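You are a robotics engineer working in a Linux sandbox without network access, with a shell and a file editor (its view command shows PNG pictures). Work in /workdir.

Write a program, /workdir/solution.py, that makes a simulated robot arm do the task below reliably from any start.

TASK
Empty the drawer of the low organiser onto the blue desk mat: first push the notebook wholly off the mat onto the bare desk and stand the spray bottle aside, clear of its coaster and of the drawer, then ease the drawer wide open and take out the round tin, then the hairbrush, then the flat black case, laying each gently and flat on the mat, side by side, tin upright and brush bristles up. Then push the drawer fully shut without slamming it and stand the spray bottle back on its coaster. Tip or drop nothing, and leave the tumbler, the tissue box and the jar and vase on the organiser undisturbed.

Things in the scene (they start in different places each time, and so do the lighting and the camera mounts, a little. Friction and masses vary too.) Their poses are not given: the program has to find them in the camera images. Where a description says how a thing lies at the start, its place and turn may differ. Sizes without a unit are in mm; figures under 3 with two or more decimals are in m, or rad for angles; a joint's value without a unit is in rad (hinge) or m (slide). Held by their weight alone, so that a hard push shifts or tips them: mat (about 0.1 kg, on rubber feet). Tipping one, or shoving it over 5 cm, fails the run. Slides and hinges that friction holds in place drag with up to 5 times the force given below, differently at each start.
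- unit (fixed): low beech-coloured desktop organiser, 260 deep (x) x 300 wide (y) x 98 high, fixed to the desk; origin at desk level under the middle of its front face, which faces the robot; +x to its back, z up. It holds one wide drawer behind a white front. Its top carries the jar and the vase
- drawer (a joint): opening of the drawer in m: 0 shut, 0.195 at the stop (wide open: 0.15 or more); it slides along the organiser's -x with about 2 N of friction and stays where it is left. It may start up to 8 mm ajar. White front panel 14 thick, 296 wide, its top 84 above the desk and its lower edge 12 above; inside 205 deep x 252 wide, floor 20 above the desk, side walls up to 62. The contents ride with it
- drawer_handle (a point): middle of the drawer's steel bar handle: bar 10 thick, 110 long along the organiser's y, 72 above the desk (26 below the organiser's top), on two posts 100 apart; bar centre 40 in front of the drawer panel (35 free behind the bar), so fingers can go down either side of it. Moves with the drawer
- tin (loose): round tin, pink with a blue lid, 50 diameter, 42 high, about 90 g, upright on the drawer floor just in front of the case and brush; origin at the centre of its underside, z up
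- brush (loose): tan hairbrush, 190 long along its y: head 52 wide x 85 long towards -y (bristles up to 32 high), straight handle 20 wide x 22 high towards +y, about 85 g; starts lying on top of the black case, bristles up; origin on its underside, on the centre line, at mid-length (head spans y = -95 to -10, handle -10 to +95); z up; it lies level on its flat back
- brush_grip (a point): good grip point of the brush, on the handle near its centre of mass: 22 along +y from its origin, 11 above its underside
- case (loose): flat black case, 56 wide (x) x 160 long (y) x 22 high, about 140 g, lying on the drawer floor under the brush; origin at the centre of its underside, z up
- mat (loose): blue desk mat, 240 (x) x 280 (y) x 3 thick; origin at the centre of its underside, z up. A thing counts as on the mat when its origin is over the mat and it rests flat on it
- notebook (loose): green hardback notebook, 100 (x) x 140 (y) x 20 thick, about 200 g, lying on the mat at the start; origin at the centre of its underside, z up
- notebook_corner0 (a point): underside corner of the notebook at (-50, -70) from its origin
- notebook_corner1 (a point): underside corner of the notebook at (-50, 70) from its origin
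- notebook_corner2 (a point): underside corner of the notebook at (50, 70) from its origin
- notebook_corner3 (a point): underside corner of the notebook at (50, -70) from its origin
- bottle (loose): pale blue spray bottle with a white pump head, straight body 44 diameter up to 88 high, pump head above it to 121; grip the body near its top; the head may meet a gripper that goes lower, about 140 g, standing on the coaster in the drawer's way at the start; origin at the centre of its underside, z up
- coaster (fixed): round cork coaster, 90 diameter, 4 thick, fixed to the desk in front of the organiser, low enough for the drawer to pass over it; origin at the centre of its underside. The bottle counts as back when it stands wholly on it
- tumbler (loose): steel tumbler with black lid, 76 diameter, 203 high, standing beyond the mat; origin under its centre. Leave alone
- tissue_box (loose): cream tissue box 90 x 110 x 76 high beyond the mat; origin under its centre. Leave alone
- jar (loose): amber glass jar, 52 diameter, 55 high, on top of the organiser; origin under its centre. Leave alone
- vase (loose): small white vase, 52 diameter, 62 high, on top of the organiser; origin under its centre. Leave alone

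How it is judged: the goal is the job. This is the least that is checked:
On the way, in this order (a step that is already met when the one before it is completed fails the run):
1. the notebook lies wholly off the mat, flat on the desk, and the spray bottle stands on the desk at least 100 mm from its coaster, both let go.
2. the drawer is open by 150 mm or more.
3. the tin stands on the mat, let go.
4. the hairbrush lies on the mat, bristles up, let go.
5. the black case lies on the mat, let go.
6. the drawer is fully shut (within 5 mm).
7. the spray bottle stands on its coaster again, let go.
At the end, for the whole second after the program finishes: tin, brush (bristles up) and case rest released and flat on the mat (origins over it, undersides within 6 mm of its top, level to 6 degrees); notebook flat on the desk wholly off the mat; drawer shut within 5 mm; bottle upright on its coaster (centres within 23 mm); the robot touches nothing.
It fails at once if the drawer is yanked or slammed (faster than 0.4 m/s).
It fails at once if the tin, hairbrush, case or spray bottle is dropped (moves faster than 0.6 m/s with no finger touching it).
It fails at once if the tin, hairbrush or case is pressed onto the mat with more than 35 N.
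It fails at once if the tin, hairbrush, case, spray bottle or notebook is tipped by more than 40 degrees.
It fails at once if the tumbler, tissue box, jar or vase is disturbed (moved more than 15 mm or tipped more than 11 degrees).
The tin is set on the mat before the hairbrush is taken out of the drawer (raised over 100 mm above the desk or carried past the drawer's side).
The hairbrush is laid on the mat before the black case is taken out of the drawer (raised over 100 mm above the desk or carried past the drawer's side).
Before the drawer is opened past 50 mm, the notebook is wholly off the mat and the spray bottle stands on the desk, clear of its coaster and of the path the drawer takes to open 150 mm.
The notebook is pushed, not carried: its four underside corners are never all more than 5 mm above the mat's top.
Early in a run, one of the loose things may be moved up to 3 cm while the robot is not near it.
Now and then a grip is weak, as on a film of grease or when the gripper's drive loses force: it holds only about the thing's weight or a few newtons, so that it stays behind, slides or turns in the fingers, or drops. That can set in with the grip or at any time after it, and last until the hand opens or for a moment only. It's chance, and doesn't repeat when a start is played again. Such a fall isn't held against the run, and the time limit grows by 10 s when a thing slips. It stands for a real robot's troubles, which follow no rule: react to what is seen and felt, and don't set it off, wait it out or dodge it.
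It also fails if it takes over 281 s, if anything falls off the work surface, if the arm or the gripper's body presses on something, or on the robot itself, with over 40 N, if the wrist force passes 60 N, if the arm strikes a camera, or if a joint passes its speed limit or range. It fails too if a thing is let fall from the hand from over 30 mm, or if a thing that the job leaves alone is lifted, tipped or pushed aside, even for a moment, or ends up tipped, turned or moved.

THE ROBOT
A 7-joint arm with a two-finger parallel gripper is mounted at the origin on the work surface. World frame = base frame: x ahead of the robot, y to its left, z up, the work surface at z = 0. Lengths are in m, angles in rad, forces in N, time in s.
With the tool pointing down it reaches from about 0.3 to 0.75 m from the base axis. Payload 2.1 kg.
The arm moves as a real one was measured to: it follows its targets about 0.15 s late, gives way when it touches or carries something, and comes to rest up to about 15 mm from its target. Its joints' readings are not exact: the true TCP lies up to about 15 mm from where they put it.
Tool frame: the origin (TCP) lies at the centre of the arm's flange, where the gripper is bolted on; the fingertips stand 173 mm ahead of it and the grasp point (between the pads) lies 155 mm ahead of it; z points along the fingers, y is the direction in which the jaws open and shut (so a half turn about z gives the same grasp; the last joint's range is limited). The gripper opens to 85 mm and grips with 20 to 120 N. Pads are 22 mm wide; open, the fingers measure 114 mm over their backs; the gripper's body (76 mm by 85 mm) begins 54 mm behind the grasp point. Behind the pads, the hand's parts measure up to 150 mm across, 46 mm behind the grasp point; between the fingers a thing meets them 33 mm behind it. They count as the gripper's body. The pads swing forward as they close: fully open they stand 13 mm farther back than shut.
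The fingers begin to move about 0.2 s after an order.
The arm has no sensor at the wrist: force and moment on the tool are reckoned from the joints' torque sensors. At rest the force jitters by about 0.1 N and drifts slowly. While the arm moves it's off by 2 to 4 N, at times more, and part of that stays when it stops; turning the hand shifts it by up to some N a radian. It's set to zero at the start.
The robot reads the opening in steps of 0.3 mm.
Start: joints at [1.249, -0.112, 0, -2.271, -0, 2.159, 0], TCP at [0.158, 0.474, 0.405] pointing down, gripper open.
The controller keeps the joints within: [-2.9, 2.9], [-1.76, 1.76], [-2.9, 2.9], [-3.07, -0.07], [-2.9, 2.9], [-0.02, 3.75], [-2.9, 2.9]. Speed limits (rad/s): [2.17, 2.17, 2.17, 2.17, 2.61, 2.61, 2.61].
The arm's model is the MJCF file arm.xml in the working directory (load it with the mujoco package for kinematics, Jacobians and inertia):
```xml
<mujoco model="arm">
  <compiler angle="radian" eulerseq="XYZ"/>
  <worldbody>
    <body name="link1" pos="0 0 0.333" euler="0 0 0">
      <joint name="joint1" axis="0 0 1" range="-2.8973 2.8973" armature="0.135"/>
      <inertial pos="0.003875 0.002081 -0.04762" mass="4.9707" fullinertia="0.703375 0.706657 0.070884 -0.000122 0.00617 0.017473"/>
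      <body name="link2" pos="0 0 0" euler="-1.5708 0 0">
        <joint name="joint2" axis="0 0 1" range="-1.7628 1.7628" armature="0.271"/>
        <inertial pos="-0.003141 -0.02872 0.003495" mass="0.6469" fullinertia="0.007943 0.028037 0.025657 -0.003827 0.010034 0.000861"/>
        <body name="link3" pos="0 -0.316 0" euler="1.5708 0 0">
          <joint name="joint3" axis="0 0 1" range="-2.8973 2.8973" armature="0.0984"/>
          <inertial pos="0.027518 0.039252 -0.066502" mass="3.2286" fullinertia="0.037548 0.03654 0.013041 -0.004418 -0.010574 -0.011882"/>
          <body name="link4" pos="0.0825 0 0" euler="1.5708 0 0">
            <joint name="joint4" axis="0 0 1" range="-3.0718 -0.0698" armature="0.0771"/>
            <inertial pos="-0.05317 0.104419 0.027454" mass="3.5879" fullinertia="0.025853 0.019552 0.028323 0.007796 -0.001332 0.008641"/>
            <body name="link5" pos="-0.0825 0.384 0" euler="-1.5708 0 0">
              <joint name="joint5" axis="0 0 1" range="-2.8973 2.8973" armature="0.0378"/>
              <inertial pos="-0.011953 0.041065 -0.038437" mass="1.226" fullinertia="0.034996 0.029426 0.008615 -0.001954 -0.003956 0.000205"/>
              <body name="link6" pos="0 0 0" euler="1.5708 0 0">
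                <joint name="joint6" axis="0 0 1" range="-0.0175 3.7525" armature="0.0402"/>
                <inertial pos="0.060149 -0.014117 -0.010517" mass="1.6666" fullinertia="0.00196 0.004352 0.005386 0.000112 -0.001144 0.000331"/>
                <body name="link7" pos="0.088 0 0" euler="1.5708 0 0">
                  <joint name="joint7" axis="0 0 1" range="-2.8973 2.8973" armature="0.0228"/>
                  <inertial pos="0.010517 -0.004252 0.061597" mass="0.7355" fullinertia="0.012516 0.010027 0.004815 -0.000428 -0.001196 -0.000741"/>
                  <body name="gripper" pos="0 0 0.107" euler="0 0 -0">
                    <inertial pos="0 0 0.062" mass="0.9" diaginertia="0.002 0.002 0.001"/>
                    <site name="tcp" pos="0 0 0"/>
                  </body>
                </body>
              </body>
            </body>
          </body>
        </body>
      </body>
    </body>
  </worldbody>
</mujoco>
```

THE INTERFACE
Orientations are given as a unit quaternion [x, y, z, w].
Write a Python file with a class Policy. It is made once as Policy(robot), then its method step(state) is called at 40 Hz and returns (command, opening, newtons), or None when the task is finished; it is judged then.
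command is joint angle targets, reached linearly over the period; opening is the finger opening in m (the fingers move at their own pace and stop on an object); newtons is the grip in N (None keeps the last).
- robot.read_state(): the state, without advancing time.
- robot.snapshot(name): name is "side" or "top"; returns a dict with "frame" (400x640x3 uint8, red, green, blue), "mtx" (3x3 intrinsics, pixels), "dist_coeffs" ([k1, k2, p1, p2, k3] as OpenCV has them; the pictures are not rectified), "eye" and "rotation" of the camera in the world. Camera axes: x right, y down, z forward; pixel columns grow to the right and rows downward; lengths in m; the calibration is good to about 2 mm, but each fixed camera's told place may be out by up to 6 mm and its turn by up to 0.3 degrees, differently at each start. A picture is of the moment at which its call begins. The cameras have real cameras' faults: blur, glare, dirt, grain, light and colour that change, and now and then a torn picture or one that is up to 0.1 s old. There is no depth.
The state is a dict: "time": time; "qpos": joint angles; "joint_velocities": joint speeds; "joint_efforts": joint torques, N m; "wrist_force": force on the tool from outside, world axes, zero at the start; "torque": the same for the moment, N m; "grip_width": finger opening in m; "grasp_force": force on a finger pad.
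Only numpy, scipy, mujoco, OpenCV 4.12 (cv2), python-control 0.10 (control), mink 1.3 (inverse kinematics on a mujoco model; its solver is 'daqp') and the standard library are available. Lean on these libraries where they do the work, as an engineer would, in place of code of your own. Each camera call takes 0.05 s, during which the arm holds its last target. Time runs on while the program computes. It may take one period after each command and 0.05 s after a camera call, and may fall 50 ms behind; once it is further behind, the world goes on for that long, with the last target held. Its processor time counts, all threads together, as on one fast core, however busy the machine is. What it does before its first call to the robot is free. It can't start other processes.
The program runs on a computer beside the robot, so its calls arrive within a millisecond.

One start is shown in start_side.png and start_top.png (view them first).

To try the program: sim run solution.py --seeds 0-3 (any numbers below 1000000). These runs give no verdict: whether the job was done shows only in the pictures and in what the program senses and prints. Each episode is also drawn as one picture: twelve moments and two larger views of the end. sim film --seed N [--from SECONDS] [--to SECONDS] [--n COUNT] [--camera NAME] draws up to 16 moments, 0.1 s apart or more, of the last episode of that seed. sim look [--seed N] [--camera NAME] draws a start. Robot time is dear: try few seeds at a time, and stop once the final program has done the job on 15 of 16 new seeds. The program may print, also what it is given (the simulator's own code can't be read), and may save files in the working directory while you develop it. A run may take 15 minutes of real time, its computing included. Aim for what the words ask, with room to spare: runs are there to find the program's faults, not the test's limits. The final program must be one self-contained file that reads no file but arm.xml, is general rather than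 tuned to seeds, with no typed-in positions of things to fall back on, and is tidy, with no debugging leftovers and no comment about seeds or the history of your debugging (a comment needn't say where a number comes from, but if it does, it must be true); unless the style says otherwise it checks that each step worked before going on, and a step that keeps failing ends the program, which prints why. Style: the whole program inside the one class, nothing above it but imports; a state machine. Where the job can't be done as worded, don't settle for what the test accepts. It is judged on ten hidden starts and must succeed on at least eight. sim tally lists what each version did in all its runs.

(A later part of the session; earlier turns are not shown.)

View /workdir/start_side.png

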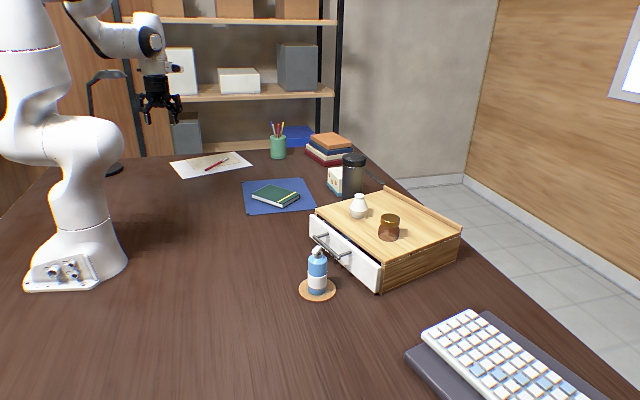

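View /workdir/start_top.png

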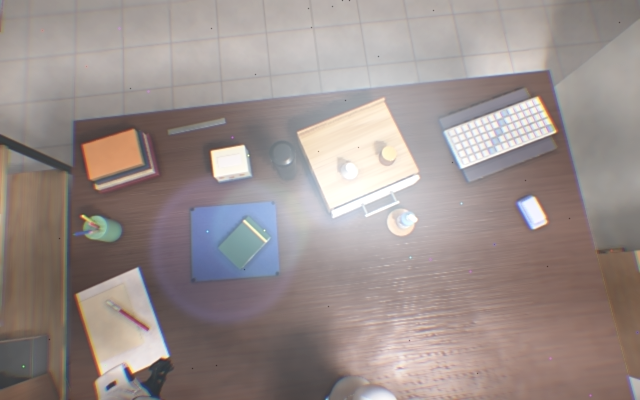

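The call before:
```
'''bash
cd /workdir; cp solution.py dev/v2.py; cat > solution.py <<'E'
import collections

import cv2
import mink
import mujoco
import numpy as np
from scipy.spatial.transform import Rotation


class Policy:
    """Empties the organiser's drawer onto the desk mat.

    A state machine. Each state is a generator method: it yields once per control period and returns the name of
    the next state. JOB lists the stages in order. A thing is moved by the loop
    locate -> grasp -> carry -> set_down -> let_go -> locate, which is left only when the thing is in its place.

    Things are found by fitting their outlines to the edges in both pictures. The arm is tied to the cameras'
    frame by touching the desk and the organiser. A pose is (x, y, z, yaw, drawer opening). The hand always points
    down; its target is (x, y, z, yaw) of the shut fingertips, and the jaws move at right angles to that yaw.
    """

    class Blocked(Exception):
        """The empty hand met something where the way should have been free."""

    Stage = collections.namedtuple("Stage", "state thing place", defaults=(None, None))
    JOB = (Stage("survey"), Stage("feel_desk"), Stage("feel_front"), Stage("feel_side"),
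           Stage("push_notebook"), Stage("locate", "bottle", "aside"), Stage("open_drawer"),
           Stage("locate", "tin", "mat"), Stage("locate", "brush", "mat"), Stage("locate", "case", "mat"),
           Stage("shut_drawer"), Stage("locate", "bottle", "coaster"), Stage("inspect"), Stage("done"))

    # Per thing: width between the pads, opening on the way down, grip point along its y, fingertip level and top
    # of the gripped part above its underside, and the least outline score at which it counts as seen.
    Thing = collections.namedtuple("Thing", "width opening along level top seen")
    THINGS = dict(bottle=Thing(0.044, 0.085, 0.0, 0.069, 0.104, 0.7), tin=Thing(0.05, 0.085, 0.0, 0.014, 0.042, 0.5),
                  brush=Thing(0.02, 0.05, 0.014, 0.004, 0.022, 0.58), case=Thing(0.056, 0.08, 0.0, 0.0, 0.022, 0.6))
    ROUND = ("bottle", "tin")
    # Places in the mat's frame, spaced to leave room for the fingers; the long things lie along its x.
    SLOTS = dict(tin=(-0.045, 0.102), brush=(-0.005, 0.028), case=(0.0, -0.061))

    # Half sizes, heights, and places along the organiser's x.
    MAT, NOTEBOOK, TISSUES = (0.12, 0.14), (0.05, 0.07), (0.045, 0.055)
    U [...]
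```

View /workdir/pics/z.png

```text
0 0.92 0.26 0.339 None {'top': array([0.	1 0.91 0.27 0.239 None {'top': array([0.	2 0.96 0.27 0.495 None {'top': array([0.
3 0.99 0.27 0.225 None {'top': array([0.	4 1.02 0.28 0.28 None {'top': array([0.,	5 1.03 0.28 0.249 None {'top': array([0.
6 0.95 0.27 0.547 None {'top': array([0.	7 0.97 0.26 0.279 None {'top': array([0.	8 1.03 0.27 0.428 None {'top': array([0.
9 1.06 0.28 0.593 None {'top': array([0.	10 1.15 0.3 0.319 None {'top': array([0.	11 0.92 0.3 0.305 top {'top': array([0.,
12 1.08 0.28 0.284 None {'top': array([0	13 0.89 0.27 0.312 None {'top': array([0	14 0.92 0.27 0.553 None {'top': array([0
15 0.93 0.26 0.233 None {'top': array([0	16 0.91 0.27 0.256 None {'top': array([0	17 0.95 0.26 0.319 None {'top': array([0
18 0.88 0.25 0.42 None {'top': array([0.	19 0.93 0.26 0.515 None {'top': array([0	20 0.9 0.26 0.311 None {'top': array([0.
21 0.88 0.26 0.297 None {'top': array([0	22 0.85 0.23 0.242 None {'top': array([0	23 0.85 0.26 0.498 None {'top': array([0
```

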